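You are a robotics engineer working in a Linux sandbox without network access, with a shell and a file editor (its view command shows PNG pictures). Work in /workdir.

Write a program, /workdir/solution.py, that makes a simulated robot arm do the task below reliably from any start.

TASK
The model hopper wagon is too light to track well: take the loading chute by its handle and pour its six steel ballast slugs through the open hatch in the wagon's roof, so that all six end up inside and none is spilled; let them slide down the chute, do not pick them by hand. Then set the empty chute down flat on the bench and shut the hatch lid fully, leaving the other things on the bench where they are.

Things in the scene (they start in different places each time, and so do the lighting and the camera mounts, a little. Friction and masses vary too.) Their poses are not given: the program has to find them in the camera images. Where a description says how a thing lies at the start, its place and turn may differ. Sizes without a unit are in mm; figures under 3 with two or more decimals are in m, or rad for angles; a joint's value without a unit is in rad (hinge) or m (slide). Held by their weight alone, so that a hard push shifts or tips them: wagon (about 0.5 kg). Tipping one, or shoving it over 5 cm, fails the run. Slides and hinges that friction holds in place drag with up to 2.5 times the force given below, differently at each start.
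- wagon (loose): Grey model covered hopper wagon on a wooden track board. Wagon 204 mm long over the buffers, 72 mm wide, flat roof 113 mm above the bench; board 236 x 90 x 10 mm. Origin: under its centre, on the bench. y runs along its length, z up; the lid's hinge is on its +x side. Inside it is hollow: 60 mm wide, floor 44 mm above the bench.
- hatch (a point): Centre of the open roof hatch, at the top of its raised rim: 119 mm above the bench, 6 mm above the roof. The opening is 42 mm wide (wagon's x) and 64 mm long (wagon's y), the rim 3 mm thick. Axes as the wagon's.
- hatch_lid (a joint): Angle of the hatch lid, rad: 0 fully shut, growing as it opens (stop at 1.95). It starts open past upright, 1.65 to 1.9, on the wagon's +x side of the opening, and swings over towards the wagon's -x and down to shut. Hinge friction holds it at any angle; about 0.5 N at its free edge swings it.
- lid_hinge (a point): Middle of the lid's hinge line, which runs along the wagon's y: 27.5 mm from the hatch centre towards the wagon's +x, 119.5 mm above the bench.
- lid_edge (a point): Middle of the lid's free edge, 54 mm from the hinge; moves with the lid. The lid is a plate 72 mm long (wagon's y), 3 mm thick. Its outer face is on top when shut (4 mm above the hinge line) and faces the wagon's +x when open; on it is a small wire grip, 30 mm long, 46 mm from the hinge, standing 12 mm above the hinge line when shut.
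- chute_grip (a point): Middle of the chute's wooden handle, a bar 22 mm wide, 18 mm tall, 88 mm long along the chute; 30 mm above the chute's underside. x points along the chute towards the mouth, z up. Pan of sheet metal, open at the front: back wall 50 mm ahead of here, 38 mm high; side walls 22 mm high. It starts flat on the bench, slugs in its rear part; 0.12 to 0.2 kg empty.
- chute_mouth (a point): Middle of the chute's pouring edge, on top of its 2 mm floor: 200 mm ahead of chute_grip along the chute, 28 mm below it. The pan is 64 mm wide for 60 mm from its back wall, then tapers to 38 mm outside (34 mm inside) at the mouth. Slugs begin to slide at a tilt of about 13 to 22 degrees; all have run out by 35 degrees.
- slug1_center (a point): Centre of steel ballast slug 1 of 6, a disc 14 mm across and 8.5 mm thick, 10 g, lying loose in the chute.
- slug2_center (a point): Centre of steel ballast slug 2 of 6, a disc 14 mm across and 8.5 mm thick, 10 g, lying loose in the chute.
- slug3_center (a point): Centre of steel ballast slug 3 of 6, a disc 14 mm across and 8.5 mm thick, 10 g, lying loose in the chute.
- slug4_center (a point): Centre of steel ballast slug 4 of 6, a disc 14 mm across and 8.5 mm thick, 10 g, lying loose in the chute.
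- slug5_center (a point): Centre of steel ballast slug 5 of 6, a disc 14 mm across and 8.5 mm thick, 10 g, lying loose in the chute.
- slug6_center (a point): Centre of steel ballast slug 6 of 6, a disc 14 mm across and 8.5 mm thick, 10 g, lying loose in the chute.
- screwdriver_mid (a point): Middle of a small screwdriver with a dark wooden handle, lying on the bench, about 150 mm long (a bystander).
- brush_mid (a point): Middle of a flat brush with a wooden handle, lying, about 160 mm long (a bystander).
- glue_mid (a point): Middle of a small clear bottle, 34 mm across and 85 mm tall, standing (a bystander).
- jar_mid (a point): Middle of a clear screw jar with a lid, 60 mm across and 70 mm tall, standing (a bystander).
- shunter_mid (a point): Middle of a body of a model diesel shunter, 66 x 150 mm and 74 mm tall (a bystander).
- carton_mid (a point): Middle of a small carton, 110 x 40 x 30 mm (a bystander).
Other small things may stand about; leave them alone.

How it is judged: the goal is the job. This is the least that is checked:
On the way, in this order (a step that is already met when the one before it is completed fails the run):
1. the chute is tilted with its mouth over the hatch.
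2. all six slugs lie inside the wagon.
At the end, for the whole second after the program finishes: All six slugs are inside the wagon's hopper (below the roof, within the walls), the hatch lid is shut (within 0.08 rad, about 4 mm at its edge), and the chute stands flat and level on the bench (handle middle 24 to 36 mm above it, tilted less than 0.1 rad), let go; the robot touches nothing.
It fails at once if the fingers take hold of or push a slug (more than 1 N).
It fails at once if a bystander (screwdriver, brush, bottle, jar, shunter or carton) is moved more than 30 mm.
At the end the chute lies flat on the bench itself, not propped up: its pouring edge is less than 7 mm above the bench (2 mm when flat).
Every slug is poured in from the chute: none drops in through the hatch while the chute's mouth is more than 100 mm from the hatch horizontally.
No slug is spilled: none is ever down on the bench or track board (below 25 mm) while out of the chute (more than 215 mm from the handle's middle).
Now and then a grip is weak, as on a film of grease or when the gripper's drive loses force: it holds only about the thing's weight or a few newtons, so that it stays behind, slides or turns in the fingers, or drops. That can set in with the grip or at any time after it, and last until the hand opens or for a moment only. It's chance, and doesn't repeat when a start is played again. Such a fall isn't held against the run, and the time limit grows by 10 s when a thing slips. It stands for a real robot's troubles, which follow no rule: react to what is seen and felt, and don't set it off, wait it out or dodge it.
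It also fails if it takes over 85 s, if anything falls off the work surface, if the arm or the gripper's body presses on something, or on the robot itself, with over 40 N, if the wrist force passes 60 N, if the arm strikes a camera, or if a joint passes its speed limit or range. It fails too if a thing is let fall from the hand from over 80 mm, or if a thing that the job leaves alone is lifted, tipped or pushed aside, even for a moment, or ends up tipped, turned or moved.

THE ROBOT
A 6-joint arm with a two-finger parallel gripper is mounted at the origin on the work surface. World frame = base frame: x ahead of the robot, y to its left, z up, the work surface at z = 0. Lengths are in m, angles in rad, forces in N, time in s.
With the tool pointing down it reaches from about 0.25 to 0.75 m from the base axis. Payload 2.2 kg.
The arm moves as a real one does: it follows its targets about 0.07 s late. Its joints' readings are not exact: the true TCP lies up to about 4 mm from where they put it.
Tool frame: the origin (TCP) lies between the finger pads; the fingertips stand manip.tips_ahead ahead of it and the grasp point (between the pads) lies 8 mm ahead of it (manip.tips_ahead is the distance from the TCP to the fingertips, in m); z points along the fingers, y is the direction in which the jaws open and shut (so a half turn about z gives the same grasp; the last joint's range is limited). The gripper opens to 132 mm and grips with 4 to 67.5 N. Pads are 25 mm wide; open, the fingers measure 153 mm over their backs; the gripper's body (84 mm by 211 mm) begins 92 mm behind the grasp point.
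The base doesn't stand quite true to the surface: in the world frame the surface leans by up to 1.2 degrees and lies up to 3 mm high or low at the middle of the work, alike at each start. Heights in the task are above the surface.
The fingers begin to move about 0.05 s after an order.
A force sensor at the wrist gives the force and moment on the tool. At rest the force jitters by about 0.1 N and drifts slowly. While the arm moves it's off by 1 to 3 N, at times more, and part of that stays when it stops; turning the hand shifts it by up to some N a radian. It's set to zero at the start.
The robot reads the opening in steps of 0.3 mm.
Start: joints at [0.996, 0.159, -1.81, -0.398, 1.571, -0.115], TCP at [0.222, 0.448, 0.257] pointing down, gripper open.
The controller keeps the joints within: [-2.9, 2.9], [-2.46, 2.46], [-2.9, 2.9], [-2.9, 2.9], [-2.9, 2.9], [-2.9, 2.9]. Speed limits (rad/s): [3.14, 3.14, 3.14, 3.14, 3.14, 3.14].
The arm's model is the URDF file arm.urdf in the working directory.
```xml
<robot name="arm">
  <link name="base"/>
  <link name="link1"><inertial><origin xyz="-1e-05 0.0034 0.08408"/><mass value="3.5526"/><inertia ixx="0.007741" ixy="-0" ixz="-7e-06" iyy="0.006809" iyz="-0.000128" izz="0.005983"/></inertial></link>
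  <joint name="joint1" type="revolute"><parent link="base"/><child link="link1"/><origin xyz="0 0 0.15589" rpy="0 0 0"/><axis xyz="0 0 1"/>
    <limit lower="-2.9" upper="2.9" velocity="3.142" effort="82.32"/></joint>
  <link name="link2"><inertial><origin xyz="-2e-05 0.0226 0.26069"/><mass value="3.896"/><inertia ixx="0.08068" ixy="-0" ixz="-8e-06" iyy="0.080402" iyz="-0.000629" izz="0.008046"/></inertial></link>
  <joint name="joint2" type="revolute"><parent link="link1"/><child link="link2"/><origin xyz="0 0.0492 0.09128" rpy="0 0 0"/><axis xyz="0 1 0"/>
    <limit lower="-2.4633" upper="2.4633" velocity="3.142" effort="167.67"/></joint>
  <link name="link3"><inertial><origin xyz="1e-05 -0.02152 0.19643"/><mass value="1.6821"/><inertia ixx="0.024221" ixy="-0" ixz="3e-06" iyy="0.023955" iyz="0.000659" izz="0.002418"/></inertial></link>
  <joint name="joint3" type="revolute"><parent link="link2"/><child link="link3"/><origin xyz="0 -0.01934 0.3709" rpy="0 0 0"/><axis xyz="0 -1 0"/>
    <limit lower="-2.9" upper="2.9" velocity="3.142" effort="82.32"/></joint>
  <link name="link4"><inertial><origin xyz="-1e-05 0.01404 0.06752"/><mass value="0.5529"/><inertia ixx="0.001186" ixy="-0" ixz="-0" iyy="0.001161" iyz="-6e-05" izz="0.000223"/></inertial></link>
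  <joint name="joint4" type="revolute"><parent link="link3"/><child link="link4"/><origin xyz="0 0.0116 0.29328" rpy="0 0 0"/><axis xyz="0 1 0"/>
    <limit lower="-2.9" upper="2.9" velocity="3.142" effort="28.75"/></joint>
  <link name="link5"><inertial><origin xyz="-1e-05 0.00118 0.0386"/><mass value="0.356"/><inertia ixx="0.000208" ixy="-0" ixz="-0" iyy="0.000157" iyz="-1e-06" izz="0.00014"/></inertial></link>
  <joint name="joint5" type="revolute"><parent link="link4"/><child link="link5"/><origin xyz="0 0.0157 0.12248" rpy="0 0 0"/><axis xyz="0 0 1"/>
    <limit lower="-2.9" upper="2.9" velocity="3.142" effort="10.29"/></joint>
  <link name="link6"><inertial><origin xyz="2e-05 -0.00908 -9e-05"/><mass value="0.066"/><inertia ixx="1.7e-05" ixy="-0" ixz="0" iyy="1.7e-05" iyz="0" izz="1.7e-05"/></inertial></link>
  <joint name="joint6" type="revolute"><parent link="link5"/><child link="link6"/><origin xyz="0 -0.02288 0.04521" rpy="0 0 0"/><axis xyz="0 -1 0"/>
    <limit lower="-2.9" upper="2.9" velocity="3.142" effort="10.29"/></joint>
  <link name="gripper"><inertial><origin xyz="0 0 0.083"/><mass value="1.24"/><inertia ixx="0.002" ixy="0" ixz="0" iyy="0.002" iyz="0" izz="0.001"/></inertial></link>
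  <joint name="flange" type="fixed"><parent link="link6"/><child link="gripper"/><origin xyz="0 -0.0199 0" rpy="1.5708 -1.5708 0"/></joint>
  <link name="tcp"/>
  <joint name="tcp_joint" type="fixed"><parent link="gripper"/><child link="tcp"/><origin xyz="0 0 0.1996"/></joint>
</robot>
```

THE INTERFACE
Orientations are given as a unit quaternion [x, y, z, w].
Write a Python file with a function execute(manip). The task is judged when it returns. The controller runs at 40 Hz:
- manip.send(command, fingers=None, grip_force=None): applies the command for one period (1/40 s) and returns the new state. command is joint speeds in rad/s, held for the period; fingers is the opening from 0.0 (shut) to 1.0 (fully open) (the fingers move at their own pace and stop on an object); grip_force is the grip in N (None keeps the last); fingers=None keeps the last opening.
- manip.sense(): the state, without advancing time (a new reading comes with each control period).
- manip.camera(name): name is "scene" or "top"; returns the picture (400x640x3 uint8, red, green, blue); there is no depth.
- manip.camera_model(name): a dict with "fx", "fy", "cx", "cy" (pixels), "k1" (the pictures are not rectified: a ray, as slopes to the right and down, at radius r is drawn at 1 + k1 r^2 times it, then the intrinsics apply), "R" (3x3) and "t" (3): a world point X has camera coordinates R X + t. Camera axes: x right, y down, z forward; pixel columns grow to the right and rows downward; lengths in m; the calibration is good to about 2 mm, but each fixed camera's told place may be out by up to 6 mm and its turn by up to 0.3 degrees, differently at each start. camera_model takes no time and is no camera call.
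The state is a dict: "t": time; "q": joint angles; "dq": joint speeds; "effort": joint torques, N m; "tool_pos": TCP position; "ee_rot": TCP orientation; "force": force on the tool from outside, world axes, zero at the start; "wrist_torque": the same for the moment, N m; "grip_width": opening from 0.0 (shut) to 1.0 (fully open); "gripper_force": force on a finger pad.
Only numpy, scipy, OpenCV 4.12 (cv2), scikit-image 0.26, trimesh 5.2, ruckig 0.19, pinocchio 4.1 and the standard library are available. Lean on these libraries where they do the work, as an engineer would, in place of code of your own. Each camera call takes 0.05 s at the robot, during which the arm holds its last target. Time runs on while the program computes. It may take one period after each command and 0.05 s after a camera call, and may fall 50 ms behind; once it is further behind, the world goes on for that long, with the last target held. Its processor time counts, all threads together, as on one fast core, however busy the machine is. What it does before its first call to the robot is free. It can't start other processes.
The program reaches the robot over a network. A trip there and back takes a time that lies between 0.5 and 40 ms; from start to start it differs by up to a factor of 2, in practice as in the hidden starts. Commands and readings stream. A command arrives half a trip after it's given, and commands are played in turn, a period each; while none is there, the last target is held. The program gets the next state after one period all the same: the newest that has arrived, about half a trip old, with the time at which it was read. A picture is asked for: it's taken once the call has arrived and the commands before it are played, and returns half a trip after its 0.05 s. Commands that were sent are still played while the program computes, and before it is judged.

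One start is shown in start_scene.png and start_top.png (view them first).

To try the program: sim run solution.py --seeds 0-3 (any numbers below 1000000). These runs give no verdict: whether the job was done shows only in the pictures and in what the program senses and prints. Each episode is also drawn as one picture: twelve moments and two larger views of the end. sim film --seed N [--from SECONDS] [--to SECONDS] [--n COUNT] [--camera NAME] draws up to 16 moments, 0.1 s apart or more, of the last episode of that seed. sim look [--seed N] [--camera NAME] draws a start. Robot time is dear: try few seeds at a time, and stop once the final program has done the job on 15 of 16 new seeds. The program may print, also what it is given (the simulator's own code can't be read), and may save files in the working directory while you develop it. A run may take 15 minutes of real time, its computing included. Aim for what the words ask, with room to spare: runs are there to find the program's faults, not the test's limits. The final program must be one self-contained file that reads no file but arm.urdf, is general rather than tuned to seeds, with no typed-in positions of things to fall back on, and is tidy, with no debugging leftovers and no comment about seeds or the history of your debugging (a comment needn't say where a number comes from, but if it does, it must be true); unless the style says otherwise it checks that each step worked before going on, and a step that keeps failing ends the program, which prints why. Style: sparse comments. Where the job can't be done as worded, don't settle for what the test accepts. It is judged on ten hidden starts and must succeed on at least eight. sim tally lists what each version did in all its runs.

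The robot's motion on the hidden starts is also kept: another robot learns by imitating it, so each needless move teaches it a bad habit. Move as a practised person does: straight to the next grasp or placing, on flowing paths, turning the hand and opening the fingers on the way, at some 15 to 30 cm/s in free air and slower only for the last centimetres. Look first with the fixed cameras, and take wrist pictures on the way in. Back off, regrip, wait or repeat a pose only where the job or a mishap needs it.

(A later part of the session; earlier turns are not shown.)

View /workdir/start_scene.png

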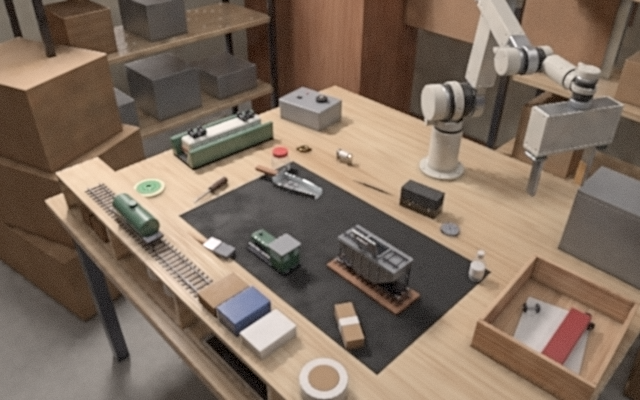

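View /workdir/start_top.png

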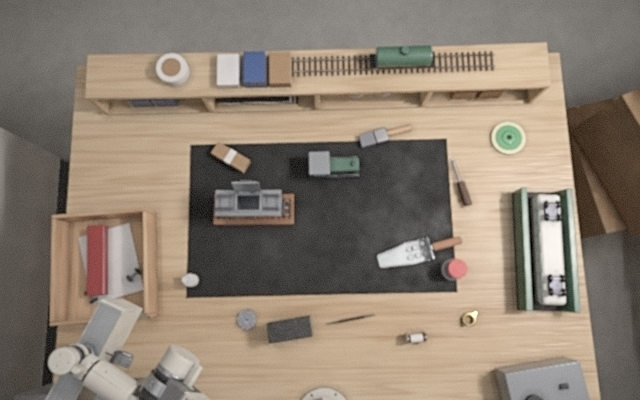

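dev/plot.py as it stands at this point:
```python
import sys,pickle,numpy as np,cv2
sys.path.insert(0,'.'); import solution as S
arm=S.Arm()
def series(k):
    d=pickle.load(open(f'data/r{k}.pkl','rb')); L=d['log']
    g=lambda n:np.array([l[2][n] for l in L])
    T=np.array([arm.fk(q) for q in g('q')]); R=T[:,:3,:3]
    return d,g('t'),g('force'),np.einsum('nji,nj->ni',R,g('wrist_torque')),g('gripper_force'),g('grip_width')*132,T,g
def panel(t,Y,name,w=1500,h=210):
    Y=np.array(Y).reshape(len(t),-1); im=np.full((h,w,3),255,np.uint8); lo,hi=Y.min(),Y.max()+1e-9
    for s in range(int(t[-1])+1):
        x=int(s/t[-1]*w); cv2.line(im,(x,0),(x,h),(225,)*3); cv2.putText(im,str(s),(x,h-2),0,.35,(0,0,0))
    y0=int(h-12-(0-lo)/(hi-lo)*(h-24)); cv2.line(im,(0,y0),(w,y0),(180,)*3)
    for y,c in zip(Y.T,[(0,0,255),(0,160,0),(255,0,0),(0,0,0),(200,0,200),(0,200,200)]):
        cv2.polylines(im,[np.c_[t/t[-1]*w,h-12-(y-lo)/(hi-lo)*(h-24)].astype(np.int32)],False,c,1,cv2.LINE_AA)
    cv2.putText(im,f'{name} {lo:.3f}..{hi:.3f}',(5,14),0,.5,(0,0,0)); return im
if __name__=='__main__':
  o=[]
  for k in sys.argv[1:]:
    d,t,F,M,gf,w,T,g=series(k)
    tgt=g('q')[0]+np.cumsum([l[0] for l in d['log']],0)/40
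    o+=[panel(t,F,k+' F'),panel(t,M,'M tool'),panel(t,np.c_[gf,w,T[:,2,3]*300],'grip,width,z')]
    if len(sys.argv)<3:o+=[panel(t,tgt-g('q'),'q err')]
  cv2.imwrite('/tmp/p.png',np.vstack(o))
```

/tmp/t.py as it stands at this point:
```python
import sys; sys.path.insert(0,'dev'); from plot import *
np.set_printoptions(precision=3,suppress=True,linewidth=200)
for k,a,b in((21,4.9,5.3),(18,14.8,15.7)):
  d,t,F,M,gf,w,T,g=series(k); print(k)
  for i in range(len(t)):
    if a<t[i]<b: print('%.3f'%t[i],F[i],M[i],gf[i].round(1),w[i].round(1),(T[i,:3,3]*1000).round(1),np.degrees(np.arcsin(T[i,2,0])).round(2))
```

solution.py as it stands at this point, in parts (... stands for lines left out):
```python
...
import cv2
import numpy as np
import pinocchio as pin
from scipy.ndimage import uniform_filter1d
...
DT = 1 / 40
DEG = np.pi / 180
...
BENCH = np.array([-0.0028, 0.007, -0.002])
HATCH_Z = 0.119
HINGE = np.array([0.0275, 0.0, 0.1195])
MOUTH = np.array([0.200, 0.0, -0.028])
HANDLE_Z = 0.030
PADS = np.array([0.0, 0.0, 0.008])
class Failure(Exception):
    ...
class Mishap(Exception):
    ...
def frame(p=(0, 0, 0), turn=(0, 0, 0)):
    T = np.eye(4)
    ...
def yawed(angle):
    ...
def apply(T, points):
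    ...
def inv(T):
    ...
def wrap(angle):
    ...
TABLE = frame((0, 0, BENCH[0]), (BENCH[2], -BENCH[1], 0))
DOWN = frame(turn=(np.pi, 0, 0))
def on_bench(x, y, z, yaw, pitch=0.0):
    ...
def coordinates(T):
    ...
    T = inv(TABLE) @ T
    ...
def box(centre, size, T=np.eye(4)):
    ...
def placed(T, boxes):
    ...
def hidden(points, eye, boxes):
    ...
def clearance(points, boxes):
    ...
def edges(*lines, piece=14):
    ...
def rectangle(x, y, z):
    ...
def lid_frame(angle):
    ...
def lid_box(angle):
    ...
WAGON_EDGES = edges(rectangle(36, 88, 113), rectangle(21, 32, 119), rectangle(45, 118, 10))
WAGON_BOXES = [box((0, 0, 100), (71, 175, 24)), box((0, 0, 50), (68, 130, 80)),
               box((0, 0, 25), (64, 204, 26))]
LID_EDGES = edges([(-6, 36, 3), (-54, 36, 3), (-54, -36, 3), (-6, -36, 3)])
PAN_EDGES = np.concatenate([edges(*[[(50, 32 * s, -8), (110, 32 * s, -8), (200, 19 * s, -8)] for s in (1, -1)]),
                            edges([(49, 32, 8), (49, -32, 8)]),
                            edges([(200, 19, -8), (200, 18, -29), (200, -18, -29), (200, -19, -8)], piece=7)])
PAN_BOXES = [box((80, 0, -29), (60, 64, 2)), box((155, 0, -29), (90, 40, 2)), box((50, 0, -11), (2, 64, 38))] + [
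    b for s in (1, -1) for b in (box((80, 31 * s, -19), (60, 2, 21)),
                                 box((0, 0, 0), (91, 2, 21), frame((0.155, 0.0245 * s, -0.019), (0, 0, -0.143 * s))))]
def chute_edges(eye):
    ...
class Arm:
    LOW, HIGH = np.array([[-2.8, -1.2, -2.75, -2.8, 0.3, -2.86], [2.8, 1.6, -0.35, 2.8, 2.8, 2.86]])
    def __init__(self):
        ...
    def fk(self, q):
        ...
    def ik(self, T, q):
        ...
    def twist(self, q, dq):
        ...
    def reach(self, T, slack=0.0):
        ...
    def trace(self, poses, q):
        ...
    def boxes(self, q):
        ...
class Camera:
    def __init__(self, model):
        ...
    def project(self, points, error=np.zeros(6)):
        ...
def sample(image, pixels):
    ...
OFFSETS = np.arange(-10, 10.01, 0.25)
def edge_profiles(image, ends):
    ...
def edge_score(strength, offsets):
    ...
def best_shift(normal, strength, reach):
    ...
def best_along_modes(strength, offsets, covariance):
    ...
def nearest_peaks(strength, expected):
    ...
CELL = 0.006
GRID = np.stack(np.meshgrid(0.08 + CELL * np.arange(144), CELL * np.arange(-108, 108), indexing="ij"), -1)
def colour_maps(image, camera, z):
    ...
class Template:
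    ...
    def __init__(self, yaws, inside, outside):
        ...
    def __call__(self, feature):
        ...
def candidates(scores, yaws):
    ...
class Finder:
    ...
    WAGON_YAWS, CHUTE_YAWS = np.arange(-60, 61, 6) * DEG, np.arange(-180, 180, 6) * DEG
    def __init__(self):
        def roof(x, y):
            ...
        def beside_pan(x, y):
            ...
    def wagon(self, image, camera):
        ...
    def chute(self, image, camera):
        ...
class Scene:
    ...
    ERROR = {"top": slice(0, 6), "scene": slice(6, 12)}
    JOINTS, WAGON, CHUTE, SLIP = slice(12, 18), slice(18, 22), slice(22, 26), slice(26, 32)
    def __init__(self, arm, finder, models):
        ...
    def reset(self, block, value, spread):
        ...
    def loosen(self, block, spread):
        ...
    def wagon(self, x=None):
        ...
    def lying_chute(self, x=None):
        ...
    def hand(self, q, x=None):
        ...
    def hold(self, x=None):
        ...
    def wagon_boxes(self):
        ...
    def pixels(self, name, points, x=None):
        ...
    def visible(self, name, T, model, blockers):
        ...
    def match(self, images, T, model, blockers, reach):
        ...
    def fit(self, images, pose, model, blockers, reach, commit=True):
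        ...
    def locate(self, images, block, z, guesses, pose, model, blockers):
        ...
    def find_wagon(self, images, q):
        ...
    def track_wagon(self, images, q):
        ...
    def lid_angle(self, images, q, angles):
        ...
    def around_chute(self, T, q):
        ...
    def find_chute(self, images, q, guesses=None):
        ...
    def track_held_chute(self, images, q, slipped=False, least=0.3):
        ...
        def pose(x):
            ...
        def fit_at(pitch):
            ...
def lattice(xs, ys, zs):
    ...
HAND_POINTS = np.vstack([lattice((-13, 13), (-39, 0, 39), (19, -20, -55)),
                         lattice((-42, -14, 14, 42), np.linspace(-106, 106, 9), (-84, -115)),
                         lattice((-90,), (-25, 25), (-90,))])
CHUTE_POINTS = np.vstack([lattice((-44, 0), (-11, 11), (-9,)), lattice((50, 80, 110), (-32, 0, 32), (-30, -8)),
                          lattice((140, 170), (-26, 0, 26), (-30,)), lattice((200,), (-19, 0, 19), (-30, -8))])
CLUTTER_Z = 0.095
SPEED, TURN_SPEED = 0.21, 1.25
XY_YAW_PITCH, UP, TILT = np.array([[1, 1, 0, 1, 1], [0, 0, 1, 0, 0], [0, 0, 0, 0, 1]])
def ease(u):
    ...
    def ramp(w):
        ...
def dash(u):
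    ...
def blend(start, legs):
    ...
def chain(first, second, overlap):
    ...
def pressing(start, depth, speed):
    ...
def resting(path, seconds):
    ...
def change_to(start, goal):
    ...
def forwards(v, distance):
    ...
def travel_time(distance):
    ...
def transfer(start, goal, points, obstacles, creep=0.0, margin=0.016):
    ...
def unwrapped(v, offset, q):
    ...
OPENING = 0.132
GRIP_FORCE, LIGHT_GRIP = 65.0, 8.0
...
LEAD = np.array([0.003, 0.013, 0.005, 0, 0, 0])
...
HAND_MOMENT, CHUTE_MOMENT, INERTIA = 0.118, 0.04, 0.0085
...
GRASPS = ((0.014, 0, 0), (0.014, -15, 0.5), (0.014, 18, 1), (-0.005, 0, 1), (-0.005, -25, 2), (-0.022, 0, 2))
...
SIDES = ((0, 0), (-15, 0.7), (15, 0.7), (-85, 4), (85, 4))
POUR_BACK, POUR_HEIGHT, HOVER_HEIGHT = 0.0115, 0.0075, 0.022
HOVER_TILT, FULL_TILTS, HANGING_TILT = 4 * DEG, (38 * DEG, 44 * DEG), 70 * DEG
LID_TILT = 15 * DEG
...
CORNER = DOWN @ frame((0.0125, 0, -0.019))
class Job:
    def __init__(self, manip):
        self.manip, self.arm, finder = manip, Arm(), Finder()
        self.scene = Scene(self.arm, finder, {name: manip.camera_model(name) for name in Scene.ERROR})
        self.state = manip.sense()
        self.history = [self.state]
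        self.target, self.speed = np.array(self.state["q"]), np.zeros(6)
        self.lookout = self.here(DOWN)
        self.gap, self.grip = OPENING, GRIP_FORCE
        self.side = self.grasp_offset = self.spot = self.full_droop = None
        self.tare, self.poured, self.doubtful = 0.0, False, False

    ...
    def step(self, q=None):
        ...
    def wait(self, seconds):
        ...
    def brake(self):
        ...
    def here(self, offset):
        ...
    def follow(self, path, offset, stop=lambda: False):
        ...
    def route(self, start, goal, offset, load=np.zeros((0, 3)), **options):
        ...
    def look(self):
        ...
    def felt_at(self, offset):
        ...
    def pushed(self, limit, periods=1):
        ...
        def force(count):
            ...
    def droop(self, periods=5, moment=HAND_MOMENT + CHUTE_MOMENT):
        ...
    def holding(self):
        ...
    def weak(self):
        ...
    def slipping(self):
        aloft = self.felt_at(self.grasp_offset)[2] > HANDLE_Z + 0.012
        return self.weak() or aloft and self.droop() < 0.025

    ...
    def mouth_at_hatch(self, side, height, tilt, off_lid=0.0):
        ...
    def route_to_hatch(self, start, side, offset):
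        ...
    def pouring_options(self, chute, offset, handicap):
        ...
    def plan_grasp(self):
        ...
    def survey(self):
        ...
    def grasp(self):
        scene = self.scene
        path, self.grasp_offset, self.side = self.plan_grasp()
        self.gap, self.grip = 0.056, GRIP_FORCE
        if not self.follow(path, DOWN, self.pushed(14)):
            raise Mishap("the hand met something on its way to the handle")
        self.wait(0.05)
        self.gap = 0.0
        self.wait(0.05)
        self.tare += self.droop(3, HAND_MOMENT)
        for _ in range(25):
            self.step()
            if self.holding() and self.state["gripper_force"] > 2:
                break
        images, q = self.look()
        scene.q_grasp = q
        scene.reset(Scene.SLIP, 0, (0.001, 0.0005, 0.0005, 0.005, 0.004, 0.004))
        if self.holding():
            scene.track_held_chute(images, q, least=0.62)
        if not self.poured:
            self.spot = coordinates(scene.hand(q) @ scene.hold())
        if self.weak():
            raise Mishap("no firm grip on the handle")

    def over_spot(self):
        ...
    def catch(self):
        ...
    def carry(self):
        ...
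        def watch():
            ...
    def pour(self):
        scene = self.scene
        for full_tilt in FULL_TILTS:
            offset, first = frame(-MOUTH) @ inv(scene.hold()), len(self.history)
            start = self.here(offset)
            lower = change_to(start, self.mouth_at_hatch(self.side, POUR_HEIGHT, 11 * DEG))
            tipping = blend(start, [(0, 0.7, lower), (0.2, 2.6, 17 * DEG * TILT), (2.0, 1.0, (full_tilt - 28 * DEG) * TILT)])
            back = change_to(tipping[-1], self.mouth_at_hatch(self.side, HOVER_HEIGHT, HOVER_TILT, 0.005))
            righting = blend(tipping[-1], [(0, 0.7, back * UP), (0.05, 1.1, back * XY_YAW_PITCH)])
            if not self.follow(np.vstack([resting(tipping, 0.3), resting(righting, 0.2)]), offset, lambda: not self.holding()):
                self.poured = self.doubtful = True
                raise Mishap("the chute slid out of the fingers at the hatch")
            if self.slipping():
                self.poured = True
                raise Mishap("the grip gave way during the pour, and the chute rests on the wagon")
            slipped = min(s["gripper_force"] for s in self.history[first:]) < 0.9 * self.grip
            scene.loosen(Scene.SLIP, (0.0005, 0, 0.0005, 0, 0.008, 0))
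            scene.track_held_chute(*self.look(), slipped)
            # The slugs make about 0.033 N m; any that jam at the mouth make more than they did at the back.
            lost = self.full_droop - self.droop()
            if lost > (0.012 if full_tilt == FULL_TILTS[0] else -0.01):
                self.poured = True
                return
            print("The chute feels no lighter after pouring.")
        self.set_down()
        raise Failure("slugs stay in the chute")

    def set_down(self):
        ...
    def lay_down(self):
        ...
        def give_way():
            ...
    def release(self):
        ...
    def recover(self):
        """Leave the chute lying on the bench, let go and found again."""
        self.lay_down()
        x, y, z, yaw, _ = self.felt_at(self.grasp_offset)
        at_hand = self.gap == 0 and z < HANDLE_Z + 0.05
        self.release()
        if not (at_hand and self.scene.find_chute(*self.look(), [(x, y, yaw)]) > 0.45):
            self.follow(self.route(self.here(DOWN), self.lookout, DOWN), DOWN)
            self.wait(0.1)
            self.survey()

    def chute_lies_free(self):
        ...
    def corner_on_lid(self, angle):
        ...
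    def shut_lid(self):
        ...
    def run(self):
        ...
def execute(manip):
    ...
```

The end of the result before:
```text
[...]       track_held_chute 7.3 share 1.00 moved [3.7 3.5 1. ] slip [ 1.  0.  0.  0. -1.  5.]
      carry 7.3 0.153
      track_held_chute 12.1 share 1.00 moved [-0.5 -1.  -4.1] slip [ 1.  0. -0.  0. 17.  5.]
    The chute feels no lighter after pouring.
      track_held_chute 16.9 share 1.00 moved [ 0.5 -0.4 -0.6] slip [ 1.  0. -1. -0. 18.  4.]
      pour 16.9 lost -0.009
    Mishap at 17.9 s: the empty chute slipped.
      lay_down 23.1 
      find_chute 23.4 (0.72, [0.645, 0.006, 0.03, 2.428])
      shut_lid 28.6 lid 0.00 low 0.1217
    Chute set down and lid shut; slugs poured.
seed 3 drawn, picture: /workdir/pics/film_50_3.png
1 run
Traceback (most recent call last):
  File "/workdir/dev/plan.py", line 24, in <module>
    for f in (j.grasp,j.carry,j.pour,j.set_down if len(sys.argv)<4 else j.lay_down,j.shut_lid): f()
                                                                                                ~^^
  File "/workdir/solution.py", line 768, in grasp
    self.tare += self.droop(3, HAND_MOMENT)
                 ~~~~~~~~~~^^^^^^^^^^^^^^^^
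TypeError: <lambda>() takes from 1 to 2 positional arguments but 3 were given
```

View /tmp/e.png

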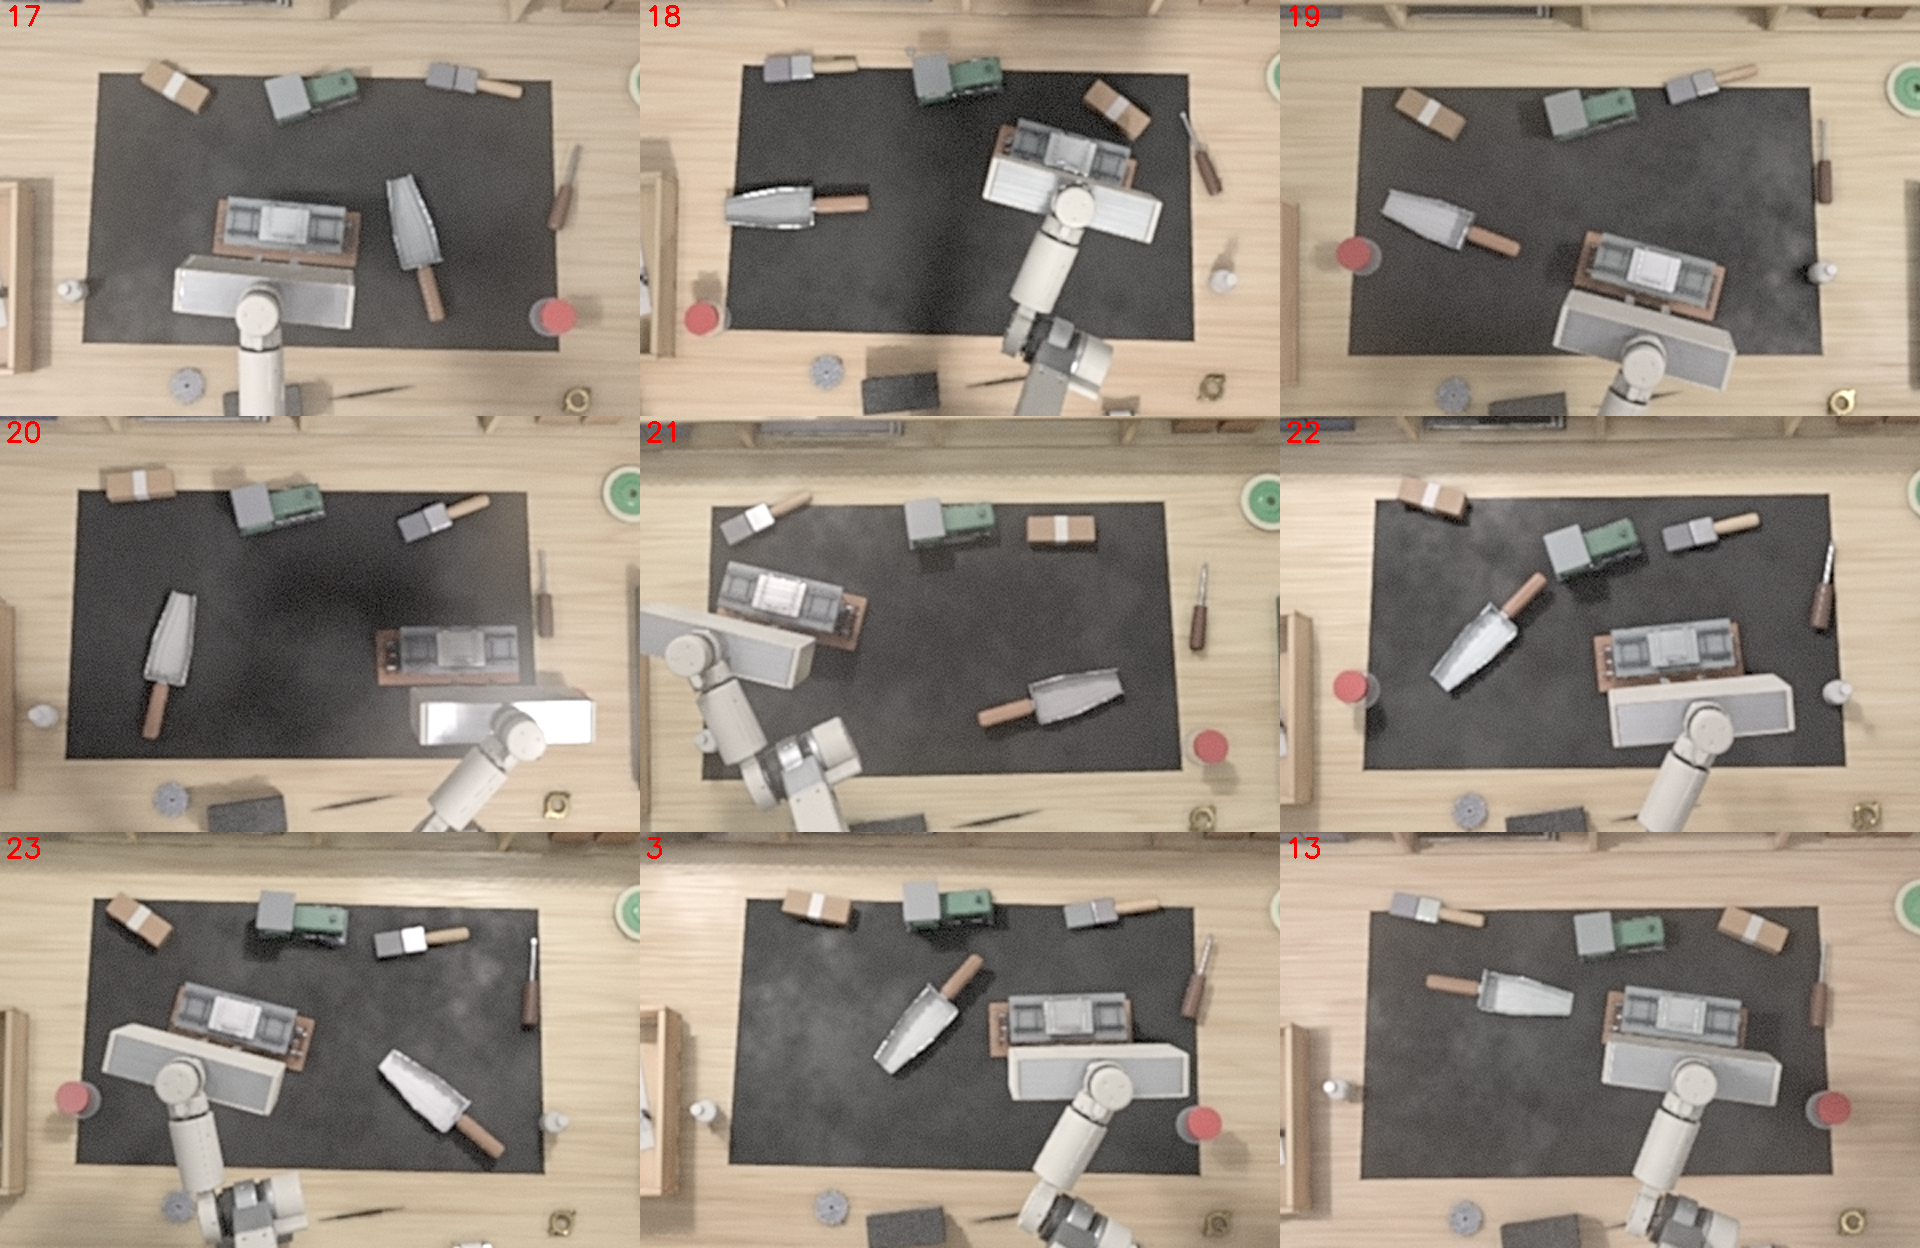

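```bash
cd /workdir; python - <<'E'
s=open('dev/p2.py').read()
a=s.index('            if self.slipping():\n                self.poured = True'); b=s.index('            print("The chute feels no lighter')
s=s[:a]+'''            if self.slipping():
                self.poured = True
                raise Mishap("the grip gave way during the pour, and the chute rests on the wagon")
            slipped = min(s["gripper_force"] for s in self.history[first:]) < 0.9 * self.grip
            scene.loosen(Scene.SLIP, (0.0005, 0, 0.0005, 0, 0.008, 0))
            scene.track_held_chute(*self.look(), slipped)
            if self.droop() < empty + leeway:
                self.poured = True
                return
'''+s[b:]
s=s.replace("The chute feels no lighter after pouring.","The chute does not feel empty.")
s=s.replace('''        scene = self.scene
        for full_tilt in FULL_TILTS:
''','''        scene = self.scene
        hand = scene.hand(self.target)
        lever = apply(hand @ scene.hold(), SLUGS) - apply(hand, SENSOR)
        empty = self.full_droop - SLUGS_WEIGHT * lever[:2] @ forwards(self.here(self.grasp_offset), 1)[:2]
        self.least_droop = min(LEAST_DROOP, empty - 0.05)
        for full_tilt, leeway in zip(FULL_TILTS, (0.018, 0.035)):
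''')
s=s.replace("self.droop() < 0.025","self.droop() < self.least_droop")
s=s.replace("self.gap, self.grip = 0.056, GRIP_FORCE\n        if not self.follow","self.gap, self.grip, self.least_droop = 0.056, GRIP_FORCE, LEAST_DROOP\n        if not self.follow")
s=s.replace("self.gap, self.grip = OPENING, GRIP_FORCE","self.gap, self.grip, self.least_droop = OPENING, GRIP_FORCE, LEAST_DROOP")
s=s.replace("# Grasps:","SENSOR, LEAST_DROOP = (0, 0, -0.2), 0.025\nSLUGS, SLUGS_WEIGHT = (0.08, 0, -0.024), 0.59\n# Grasps:")
s=s.replace("at_hand = self.gap == 0 and z < HANDLE_Z + 0.05","at_hand = z < HANDLE_Z + (0.01 if self.gap else 0.05)")
open('dev/p2.py','w').write(s)
E
cat dev/p1.py dev/p2.py > solution.py; sed -i 's/S.Job.droop=lambda s,p=5:.*/S.Job.droop=lambda s,p=5,m=0:1-.1*s.state["t"]/' dev/plan.py; wc solution.py; sed -n '/^# -* paths/,$p' solution.py
cat > /tmp/t.py <<'E'
import sys; sys.path.insert(0,'dev'); from plot import *
for k in (13,14,15,16,17,20,21,22,23,3):
  d,t,F,M,gf,w,T,g=series(k); P=d['pics']; j=S.Job.__new__(S.Job); j.arm=arm; sc=j.scene=S.Scene(arm,None,d['models']); sc.x=d['x']; sc.q_grasp=P[-1][5]
  i0=np.argmax(abs(M[:,1])*(gf>50)*(T[:,2,3]>.22)); 
  j.grasp_offset=S.DOWN@S.yawed(np.pi if k==21 else 0); j.tare=0
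  L=[l[2] for l in d['log']]; D=[]
  for i in range(i0-130,i0+50): j.history=L[:i+1]; D.append(j.droop(5))
  print(k,np.round([min(D[a:a+15]) for a in range(0,180,15)],2))
E
python /tmp/t.py
```

```text
  996  5655 45692 solution.py
# ---------------------------------------------------------------- paths
# A path is a series of coordinates (x, y, z, yaw, pitch) on the bench, one for each period.
# The hand's pose is on_bench(*coordinates) @ offset.

def lattice(xs, ys, zs):
    return np.array(np.meshgrid(xs, ys, zs), float).reshape(3, -1).T / 1000


HAND_POINTS = np.vstack([lattice((-13, 13), (-39, 0, 39), (19, -20, -55)),
                         lattice((-42, -14, 14, 42), np.linspace(-106, 106, 9), (-84, -115)),
                         lattice((-90,), (-25, 25), (-90,))])
CHUTE_POINTS = np.vstack([lattice((-44, 0), (-11, 11), (-9,)), lattice((50, 80, 110), (-32, 0, 32), (-30, -8)),
                          lattice((140, 170), (-26, 0, 26), (-30,)), lattice((200,), (-19, 0, 19), (-30, -8))])
CLUTTER_Z = 0.095
SPEED, TURN_SPEED = 0.21, 1.25
XY_YAW_PITCH, UP, TILT = np.array([[1, 1, 0, 1, 1], [0, 0, 1, 0, 0], [0, 0, 0, 0, 1]])


def ease(u):
    """0 to 1 with a steady middle third."""
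    def ramp(w):
        w = np.clip(3 * w, 0, None)
        return np.where(w < 1, w / 2 - np.sin(np.pi * w) / (2 * np.pi), w - 0.5) / 2
    u = np.clip(u, 0, 1)
    return np.where(u < 0.5, ramp(u), 1 - ramp(1 - u))


def dash(u):
    """0 to 1, starting at full speed."""
    return 1 - np.clip(1 - u, 0, 1) ** 2


def blend(start, legs):
    """Coordinates at each period, summing overlapping legs of (start time, duration, change)."""
    t = np.arange(0, max(begin + span for begin, span, _ in legs) + DT, DT)
    return start + sum(ease((t - begin) / span)[:, None] * change for begin, span, change in legs)


def chain(first, second, overlap):
    """Two paths, the second starting that many seconds before the first ends."""
    n = min(round(overlap / DT) + 1, len(first), len(second))
    return np.vstack([first[:-n], first[-n:] + second[:n] - second[0], second[n:]])


def pressing(start, depth, speed):
    return start - np.arange(0, depth, speed * DT)[:, None] * UP


def resting(path, seconds):
    return np.vstack([path] + [path[-1]] * round(seconds / DT))


def change_to(start, goal):
    change = goal - start
    change[3] = wrap(change[3])
    return change


def forwards(v, distance):
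    return distance * np.r_[np.cos(v[3]), np.sin(v[3]), 0, 0, 0]


def travel_time(distance):
    return max(abs(distance) / SPEED, 2.1 * np.sqrt(abs(distance)), 0.1)


def transfer(start, goal, points, obstacles, creep=0.0, margin=0.016):
    """The quickest up, over and down path on which the carried points clear the wagon and the clutter."""
    change = goal - start
    across = max(travel_time(np.hypot(*change[:2])), abs(change[3]) / TURN_SPEED + 0.3, abs(change[4]) / 0.6)
    ends = [apply(on_bench(*v), points) for v in (start, goal)]
    margin = min(margin, *(0.75 * clearance(p, obstacles) for p in ends))
    options = []
    for top in sorted({max(start[2], goal[2], z) for z in (0, 0.14, 0.165, 0.19, 0.215, 0.24, 0.27, 0.33, 0.38)}):
        slow = creep if top - goal[2] > creep else 0
        rise, fall = top - start[2], top - goal[2] - slow
        up, down = travel_time(rise), travel_time(fall)
        for lead in (0.0, 0.3, 0.6, 0.95) if rise > 0.005 else (0.0,):
            for trail in (0.0, 0.25, 0.5, 0.75, 0.95) if fall > 0.005 else (0.0,):
                sink = max(lead * up + across - (1 - trail) * down, 0.8 * up)
                legs = [(0, up, rise * UP), (lead * up, across, change * XY_YAW_PITCH), (sink, down, -fall * UP)]
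                if slow:
                    legs.append((max(sink + down - 0.35, 0), 0.7, -slow * UP))
                options.append((sink + down + 3 * top, legs))
    for _, legs in sorted(options, key=lambda option: option[0]):
        path = blend(start, legs)
        swept = np.array([apply(on_bench(*v), points) for v in path[::3]])
        astray = np.minimum(*(np.linalg.norm((swept - p)[..., :2], axis=2) for p in ends))
        radius = np.hypot(swept[..., 0], swept[..., 1])
        if radius.min() < 0.14 or np.any((radius > max(0.86, radius[[0, -1]].max() + 0.02)) & (swept[..., 2] < 0.25)):
            return None
        if not np.any((swept[..., 2] < CLUTTER_Z) & (astray > 0.006)) and clearance(swept.reshape(-1, 3), obstacles) >= margin:
            return path
    return None


def unwrapped(v, offset, q):
    """Coordinates whose yaw counts the turns as the last joint does at q."""
    hand_yaw = q[0] - q[5] + (0 if offset[0, 0] > 0 else np.pi)
    return np.r_[v[:3], hand_yaw + wrap(v[3] - hand_yaw), v[4]]


# ---------------------------------------------------------------- the job

OPENING = 0.132
GRIP_FORCE, LIGHT_GRIP = 65.0, 8.0
# How much later than the wrist each joint follows its target, s.
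LEAD = np.array([0.003, 0.013, 0.005, 0, 0, 0])
# About the wrist sensor: mass moments along the fingers of the hand and of a chute, and their inertia term.
HAND_MOMENT, CHUTE_MOMENT, INERTIA = 0.118, 0.04, 0.0085
SENSOR, LEAST_DROOP = (0, 0, -0.2), 0.025
SLUGS, SLUGS_WEIGHT = (0.08, 0, -0.024), 0.59
# Grasps: place along the handle, lean of the hand towards the mouth in degrees, handicap in s.
GRASPS = ((0.014, 0, 0), (0.014, -15, 0.5), (0.014, 18, 1), (-0.005, 0, 1), (-0.005, -25, 2), (-0.022, 0, 2))
# Pouring headings off the wagon's x with their handicaps, s: square towards the lid leaves the most room.
SIDES = ((0, 0), (-15, 0.7), (15, 0.7), (-85, 4), (85, 4))
POUR_BACK, POUR_HEIGHT, HOVER_HEIGHT = 0.0115, 0.0075, 0.022
HOVER_TILT, FULL_TILTS, HANGING_TILT = 4 * DEG, (38 * DEG, 44 * DEG), 70 * DEG
LID_TILT = 15 * DEG
# From the fingertips' lower corner, which pushes the lid, to the hand.
CORNER = DOWN @ frame((0.0125, 0, -0.019))


class Job:
    def __init__(self, manip):
        self.manip, self.arm, finder = manip, Arm(), Finder()
        self.scene = Scene(self.arm, finder, {name: manip.camera_model(name) for name in Scene.ERROR})
        self.state = manip.sense()
        self.history = [self.state]
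        self.target, self.speed = np.array(self.state["q"]), np.zeros(6)
        self.lookout = self.here(DOWN)
        self.gap, self.grip, self.least_droop = OPENING, GRIP_FORCE, LEAST_DROOP
        self.side = self.grasp_offset = self.spot = self.full_droop = None
        self.tare, self.poured, self.doubtful = 0.0, False, False

    # -- moving

    def step(self, q=None):
        speed = np.zeros(6) if q is None else (q - self.target) / DT
        self.speed = speed / max(1, abs(speed).max() / 2.4)
        self.target = self.target + self.speed * DT
        self.state = self.manip.send(self.speed, fingers=self.gap / OPENING, grip_force=self.grip)
        self.history.append(self.state)

    def wait(self, seconds):
        for _ in range(round(seconds / DT)):
            self.step()

    def brake(self):
        while abs(self.speed).max() > 0.03:
            self.step(self.target + 0.6 * self.speed * DT)

    def here(self, offset):
        return unwrapped(coordinates(self.scene.hand(self.target) @ inv(offset)), offset, self.target)

    def follow(self, path, offset, stop=lambda: False):
        """False if stop() ended the move early."""
        bias = self.scene.x[Scene.JOINTS]
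        joints = None if path is None else self.arm.trace([on_bench(*v) @ offset for v in path], self.target + bias)
        if joints is None:
            raise Failure("no free path within the arm's reach")
        merge = 1 - ease(np.arange(len(joints)) / min(20, len(joints) - 1))
        joints = joints - bias + merge[:, None] * (self.target + bias - joints[0])
        for q in joints[1:] + LEAD * np.diff(joints, axis=0) / DT:
            self.step(q)
            if stop():
                return False
        return True

    def route(self, start, goal, offset, load=np.zeros((0, 3)), **options):
        q = self.arm.reach(on_bench(*goal) @ offset)
        if q is None:
            return None
        points = np.vstack([apply(offset, HAND_POINTS), load])
        path = transfer(start, unwrapped(goal, offset, q), points, self.scene.wagon_boxes(), **options)
        if path is None or self.arm.trace([on_bench(*v) @ offset for v in path[::-5]], q) is None:
            return None
        return path

    # -- sensing

    def look(self):
        images = {name: self.manip.camera(name).astype(np.float32) for name in Scene.ERROR}
        self.step()
        return images, np.array(self.state["q"])

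    def felt_at(self, offset):
        return coordinates(self.scene.hand(self.state["q"]) @ inv(offset))

    def pushed(self, limit, periods=1):
        """A test of whether the wrist force has changed by limit from what it is now."""
        def force(count):
            return np.mean([s["force"] for s in self.history[-count:]], 0)

        rest = force(4)
        return lambda: np.linalg.norm(force(periods) - rest) > limit

    def droop(self, periods=5, moment=HAND_MOMENT + CHUTE_MOMENT):
        """Moment with which the held chute's weight pulls its mouth down, over the last periods."""
        states = self.history[-periods - 1:]
        (v0, w0), (v1, w1) = (self.arm.twist(s["q"], s["dq"]) for s in (states[0], states[-1]))
        span = max(states[-1]["t"] - states[0]["t"], DT)
        hand = self.arm.fk(np.array(states[len(states) // 2]["q"]))[:3, :3]
        own = INERTIA * (w1 - w0) / span - moment * np.cross(hand[:, 2], (v1 - v0) / span + (0, 0, 9.81))
        felt = np.mean([s["wrist_torque"] for s in states[1:]], 0)
        return (felt - own) @ hand @ self.grasp_offset[1, :3] - self.tare

    def holding(self):
        return 0.018 < self.state["grip_width"] * OPENING < 0.025

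    def weak(self):
        return not self.holding() or self.state["gripper_force"] < 0.9 * self.grip

    def slipping(self):
        aloft = self.felt_at(self.grasp_offset)[2] > HANDLE_Z + 0.012
        return self.weak() or aloft and self.droop() < self.least_droop

    # -- planning

    def mouth_at_hatch(self, side, height, tilt, off_lid=0.0):
        T = self.scene.wagon() @ frame((-off_lid * abs(np.sin(side)), 0, HATCH_Z + height)) @ yawed(side)
        return coordinates(T @ frame((-POUR_BACK, 0, 0), (0, tilt, 0)))

    def route_to_hatch(self, start, side, offset):
        goal = coordinates(on_bench(*self.mouth_at_hatch(side, HOVER_HEIGHT, HOVER_TILT, 0.01)) @ frame(-MOUTH))
        return self.route(start, goal, offset, CHUTE_POINTS, margin=0.02)

    def pouring_options(self, chute, offset, handicap):
        q0 = self.arm.reach(on_bench(*chute) @ offset, 0.07)
        for side, side_handicap in SIDES if q0 is not None else ():
            q1, q2 = (self.arm.reach(on_bench(*self.mouth_at_hatch(side * DEG, 0.015, tilt)) @ frame(-MOUTH) @ offset, 0.07)
                      for tilt in (HOVER_TILT, FULL_TILTS[-1]))
            if q1 is not None and q2 is not None and abs(q2[5] - q1[5]) < 1.5:
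                turns = [abs(a[0] - a[5] - b[0] + b[5]) for a, b in ((self.target, q0), (q0, q1))]
                way = np.linalg.norm(self.arm.fk(q1)[:2, 3] - chute[:2])
                cost = turns[0] * (0.3 if self.spot is None else 5) + 2 * max(turns[1] / TURN_SPEED, way / SPEED)
                yield cost + handicap + side_handicap, offset, side * DEG, q0

    def plan_grasp(self):
        """The approach, grasp and side to pour from that need the least motion."""
        chute, obstacles, options = coordinates(self.scene.lying_chute()), self.scene.wagon_boxes(), []
        for along, lean, handicap in GRASPS:
            grasp = frame((along, 0, 0), (0, lean * DEG, 0)) @ DOWN @ frame(-PADS)
            room = clearance(apply(on_bench(*chute) @ grasp, HAND_POINTS), obstacles)
            for offset in (grasp, grasp @ yawed(np.pi)) if room > 0.004 else ():
                options += self.pouring_options(chute, offset, handicap + 600 * max(0.016 - room, 0))
        for _, offset, side, q0 in sorted(options, key=lambda option: option[0]):
            if self.route_to_hatch(unwrapped(chute, offset, q0) + 0.016 * UP, side, offset) is not None:
                path = self.route(self.here(DOWN), coordinates(on_bench(*chute) @ offset @ DOWN), DOWN, creep=0.012)
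                if path is not None:
                    return path, offset, side
        raise Failure("no way to bring the chute to the hatch")

    # -- the steps

    def survey(self):
        for _ in range(3):
            images, q = self.look()
            if self.scene.find_wagon(images, q) > 0.5 and self.scene.find_chute(images, q) > 0.45:
                return
        raise Failure("cannot find the wagon and the chute, lying flat, in the pictures")

    def grasp(self):
        scene = self.scene
        path, self.grasp_offset, self.side = self.plan_grasp()
        self.gap, self.grip, self.least_droop = 0.056, GRIP_FORCE, LEAST_DROOP
        if not self.follow(path, DOWN, self.pushed(14)):
            raise Mishap("the hand met something on its way to the handle")
        self.wait(0.05)
        self.gap = 0.0
        self.wait(0.05)
        self.tare += self.droop(3, HAND_MOMENT)
        for _ in range(25):
            self.step()
            if self.holding() and self.state["gripper_force"] > 2:
                break
        images, q = self.look()
        scene.q_grasp = q
        scene.reset(Scene.SLIP, 0, (0.001, 0.0005, 0.0005, 0.005, 0.004, 0.004))
        if self.holding():
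            scene.track_held_chute(images, q, least=0.62)
        if not self.poured:
            self.spot = coordinates(scene.hand(q) @ scene.hold())
        if self.weak():
            raise Mishap("no firm grip on the handle")

    def over_spot(self):
        return np.linalg.norm((self.felt_at(self.grasp_offset) - self.spot)[:2]) < 0.025

    def catch(self):
        """Stop, and tip the hand back at once so that the slugs stay in a chute that has dipped."""
        offset = frame((0, 0, -0.17)) @ inv(self.scene.hold())
        start = self.here(offset)
        drift = change_to(coordinates(self.scene.hand(self.target - self.speed * DT) @ inv(offset)), start) / DT
        t = np.arange(0, 0.9, DT)[:, None]
        self.follow(start + drift * 0.08 * (1 - np.exp(-t / 0.08)) - 50 * DEG * dash(t / 0.65) * TILT, offset)

    def carry(self):
        scene, droops = self.scene, []

        def watch():
            droops.append(self.droop())
            return self.slipping()

        offset = inv(scene.hold())
        path = blend(self.here(offset), [(0, 0.7, 0.016 * UP - 1.5 * DEG * TILT)])
        for _ in range(3):
            onward = self.route_to_hatch(path[-1], self.side, offset)
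            if onward is None:
                self.set_down()
                raise Mishap("no path to the hatch with this grip")
            path = resting(chain(path, onward, 0.25), 0.2)
            slipped = not self.follow(path, offset, watch)
            arrived = np.linalg.norm((self.felt_at(offset) - path[-1])[:3]) < 0.015
            if slipped and not arrived and self.over_spot():
                raise Mishap("the chute slipped as it was lifted")
            if slipped and not arrived:
                self.catch()
                self.doubtful = True
                print("The chute dipped in the fingers on the way to the hatch.")
            elif slipped:
                self.brake()
                self.wait(0.15)
            if not self.holding() or self.weak() and not arrived:
                self.lay_down()
                self.release()
                raise Failure("the grip gave way in the air, and the slugs ran out of the chute")
            scene.loosen(Scene.SLIP, (0.001, 0, 0.0005, 0, 0.008, 0))
            if not scene.track_held_chute(*self.look(), slipped):
                self.set_down()
                raise Mishap("the chute is not seen where the hand should hold it")
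            if arrived:
                self.full_droop = max(self.droop(), np.median(droops[-30:]) - 0.01)
                return
            offset = inv(scene.hold())
            path = self.here(offset)[None]
        raise Mishap("the chute keeps slipping")

    def pour(self):
        scene = self.scene
        hand = scene.hand(self.target)
        lever = apply(hand @ scene.hold(), SLUGS) - apply(hand, SENSOR)
        empty = self.full_droop - SLUGS_WEIGHT * lever[:2] @ forwards(self.here(self.grasp_offset), 1)[:2]
        self.least_droop = min(LEAST_DROOP, empty - 0.05)
        for full_tilt, leeway in zip(FULL_TILTS, (0.018, 0.035)):
            offset, first = frame(-MOUTH) @ inv(scene.hold()), len(self.history)
            start = self.here(offset)
            lower = change_to(start, self.mouth_at_hatch(self.side, POUR_HEIGHT, 11 * DEG))
            tipping = blend(start, [(0, 0.7, lower), (0.2, 2.6, 17 * DEG * TILT), (2.0, 1.0, (full_tilt - 28 * DEG) * TILT)])
            back = change_to(tipping[-1], self.mouth_at_hatch(self.side, HOVER_HEIGHT, HOVER_TILT, 0.005))
            righting = blend(tipping[-1], [(0, 0.7, back * UP), (0.05, 1.1, back * XY_YAW_PITCH)])
            if not self.follow(np.vstack([resting(tipping, 0.3), resting(righting, 0.2)]), offset, lambda: not self.holding()):
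                self.poured = self.doubtful = True
                raise Mishap("the chute slid out of the fingers at the hatch")
            if self.slipping():
                self.poured = True
                raise Mishap("the grip gave way during the pour, and the chute rests on the wagon")
            slipped = min(s["gripper_force"] for s in self.history[first:]) < 0.9 * self.grip
            scene.loosen(Scene.SLIP, (0.0005, 0, 0.0005, 0, 0.008, 0))
            scene.track_held_chute(*self.look(), slipped)
            if self.droop() < empty + leeway:
                self.poured = True
                return
            print("The chute does not feel empty.")
        self.set_down()
        raise Failure("slugs stay in the chute")

    def set_down(self):
        offset = inv(self.scene.hold())
        goal = np.r_[self.spot[:2], HANDLE_Z + 0.006, self.spot[3], -0.5 * DEG]
        path = self.route(self.here(offset), goal, offset, CHUTE_POINTS, creep=0.01, margin=0.02)
        if path is None:
            raise Mishap("no path back with this grip")
        path = chain(path, pressing(path[-1], 0.016, 0.012), 0.15)
        if not self.follow(path[:-45], offset, lambda: self.slipping() and self.felt_at(offset)[2] > HANDLE_Z + 0.02):
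            raise Mishap("the empty chute slipped")
        touched = not self.follow(path[-46:], offset, self.pushed(3.5))
        if not touched or self.felt_at(offset)[2] > HANDLE_Z + 0.007:
            raise Mishap("the chute did not meet the bench where expected")
        self.gap = 0.046
        self.wait(0.1)
        self.scene.track_wagon(*self.look())
        if self.state["grip_width"] * OPENING < 0.03:
            self.wait(0.2)

    def lay_down(self):
        """Bring a chute that may swing in the fingers down flat on its spot, pivoting on its mouth."""
        if self.gap or not self.holding():
            return
        offset, hit, jammed = self.grasp_offset, self.pushed(22), self.pushed(9, 8)

        def give_way():
            if self.droop(3) < -0.15:
                self.grip = LIGHT_GRIP
            return hit() or jammed() or not self.holding()

        rest = np.r_[self.spot[:2], HANDLE_Z + 0.001, self.spot[3], 0]
        if self.over_spot():
            start = self.here(offset)
            span = 0.1 + abs(start[2] - rest[2]) / 0.28
            self.follow(start + dash(np.arange(0, span + 0.15, DT) / span)[:, None] * change_to(start, rest), offset, give_way)
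            return
        self.brake()
        start, length, lean = self.here(offset), MOUTH[0] - apply(offset, PADS)[0], 20 * DEG
        hanging = frame((MOUTH[0] - length, 0, 0), (0, HANGING_TILT + lean, 0)) @ frame((length - MOUTH[0], 0, 0))
        rise = blend(start, [(0, 1.3, (length + 0.125 - start[2]) * UP + forwards(start, 0.06) - (start[4] + lean) * TILT)])
        for swing in (1, 0.7, 0.4):
            arc = np.array([rest + forwards(rest, swing * (length * (1 - np.cos(a)) + HANDLE_Z * np.sin(a)))
                            + (length * np.sin(a) + HANDLE_Z * (np.cos(a) - 1)) * UP - lean * a / HANGING_TILT * TILT
                            for a in HANGING_TILT * (1 - ease(np.linspace(0, 1, 90)))])
            across = self.route(rise[-1], arc[0], offset, apply(hanging, CHUTE_POINTS))
            if across is not None:
                break
        else:
            raise Failure("no room to lay the swinging chute down")
        arc[:, 3] = across[-1, 3]
        if self.follow(chain(rise, across, 0.2), offset, lambda: not self.holding()):
            self.follow(resting(arc, 0.1), offset, give_way)

    def release(self):
        self.brake()
        self.gap = 0.056
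        self.wait(0.2)

    def recover(self):
        """Leave the chute lying on the bench, let go and found again."""
        self.lay_down()
        x, y, z, yaw, _ = self.felt_at(self.grasp_offset)
        at_hand = z < HANDLE_Z + (0.01 if self.gap else 0.05)
        self.release()
        if not (at_hand and self.scene.find_chute(*self.look(), [(x, y, yaw)]) > 0.45):
            self.follow(self.route(self.here(DOWN), self.lookout, DOWN), DOWN)
            self.wait(0.1)
            self.survey()

    def chute_lies_free(self):
        board = placed(self.scene.wagon(), [box((0, 0, 5), (90, 236, 60))])
        return clearance(apply(self.scene.lying_chute(), CHUTE_POINTS), board) > 0.002

    def corner_on_lid(self, angle):
        """Where the fingertips' corner pushes the lid; it creeps towards the hinge, which steadies the wagon."""
        square = np.pi / 2 - LID_TILT
        if angle > square:
            p = apply(lid_frame(angle), (-0.054, 0, 0.004)) - 0.011 * np.array([-np.sin(LID_TILT), 0, np.cos(LID_TILT)])
        else:
            p = apply(lid_frame(angle), (-np.interp(angle, (0, square), (0.034, 0.043)), 0, 0.004))
        return coordinates(self.scene.wagon() @ frame(p, (0, -LID_TILT, 0)))

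    def shut_lid(self):
        """Sweep the lid over with the fingers astride its wire grip, and press it home."""
        scene = self.scene
        for _ in range(3):
            first = min(scene.lid + 0.4, 2.2)
            path = self.route(self.here(CORNER), self.corner_on_lid(first), CORNER, margin=0.012)
            if path is None:
                raise Failure("cannot reach behind the lid")
            arc = np.array([self.corner_on_lid(a) for a in first + (0.15 - first) * ease(np.linspace(0, 1, 56))])
            arc[:, 3] = path[-1, 3]
            path = chain(chain(path, arc, 0.3), pressing(arc[-1], 0.018, 0.012), 0.15)
            self.gap = 0.042
            pressed = self.follow(path[:-54], CORNER, self.pushed(12)) and not self.follow(path[-55:], CORNER, self.pushed(4))
            pressed = pressed and self.felt_at(CORNER)[2] < self.corner_on_lid(0)[2] + 0.004
            start = self.here(CORNER)
            self.follow(resting(blend(start, [(0, 0.7, 0.06 * UP), (0.25, 0.6, forwards(start, -0.07))]), 0.1), CORNER)
            images, q = self.look()
            scene.lid = scene.lid_angle(images, q, np.arange(0, 1.96, 0.05))
            if pressed and scene.lid < 0.25:
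                return
            print("The lid is not shut yet.")
            scene.track_wagon(images, q)
        raise Failure("the lid does not shut")

    def run(self):
        self.survey()
        for _ in range(4):
            try:
                self.grasp()
                if not self.poured:
                    self.carry()
                    self.pour()
                self.set_down()
                break
            except Mishap as mishap:
                print(f"Mishap at {self.state['t']:.1f} s: {mishap}.")
                self.recover()
                if self.poured and self.chute_lies_free():
                    break
        else:
            raise Failure("too many mishaps with the chute")
        self.shut_lid()
        print("Chute set down and lid shut;", "slugs may have been spilled in a slip." if self.doubtful else "slugs poured.")


def execute(manip):
    try:
        Job(manip).run()
    except Failure as failure:
        print(f"Stopped: {failure}.")
13 [0.12 0.12 0.12 0.12 0.12 0.13 0.14 0.14 0.13 0.13 0.11 0.09]
14 [0.11 0.1  0.1  0.09 0.09 0.09 0.09 0.09 0.08 0.09 0.1  0.09]
15 [0.09 0.09 0.08 0.07 0.07 0.06 0.05 0.04 0.05 0.06 0.08 0.09]
16 [-0.05 -0.08 -0.1  -0.11 -0.11 -0.18 -0.15  0.15  0.14  0.14  0.16  0.15]
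17 [0.12 0.11 0.11 0.13 0.11 0.1  0.1  0.1  0.09 0.1  0.11 0.09]
20 [0.12 0.11 0.1  0.1  0.08 0.08 0.07 0.07 0.06 0.06 0.09 0.1 ]
21 [0.14 0.13 0.12 0.14 0.11 0.12 0.12 0.12 0.11 0.12 0.11 0.1 ]
22 [-0.04 -0.26 -0.18 -0.16 -0.08 -0.06  0.06  0.08  0.06  0.07  0.1   0.1 ]
23 [0.11 0.1  0.09 0.08 0.08 0.08 0.08 0.09 0.08 0.08 0.09 0.08]
3 [0.12 0.14 0.14 0.14 0.14 0.14 0.13 0.13 0.12 0.11 0.14 0.13]
```

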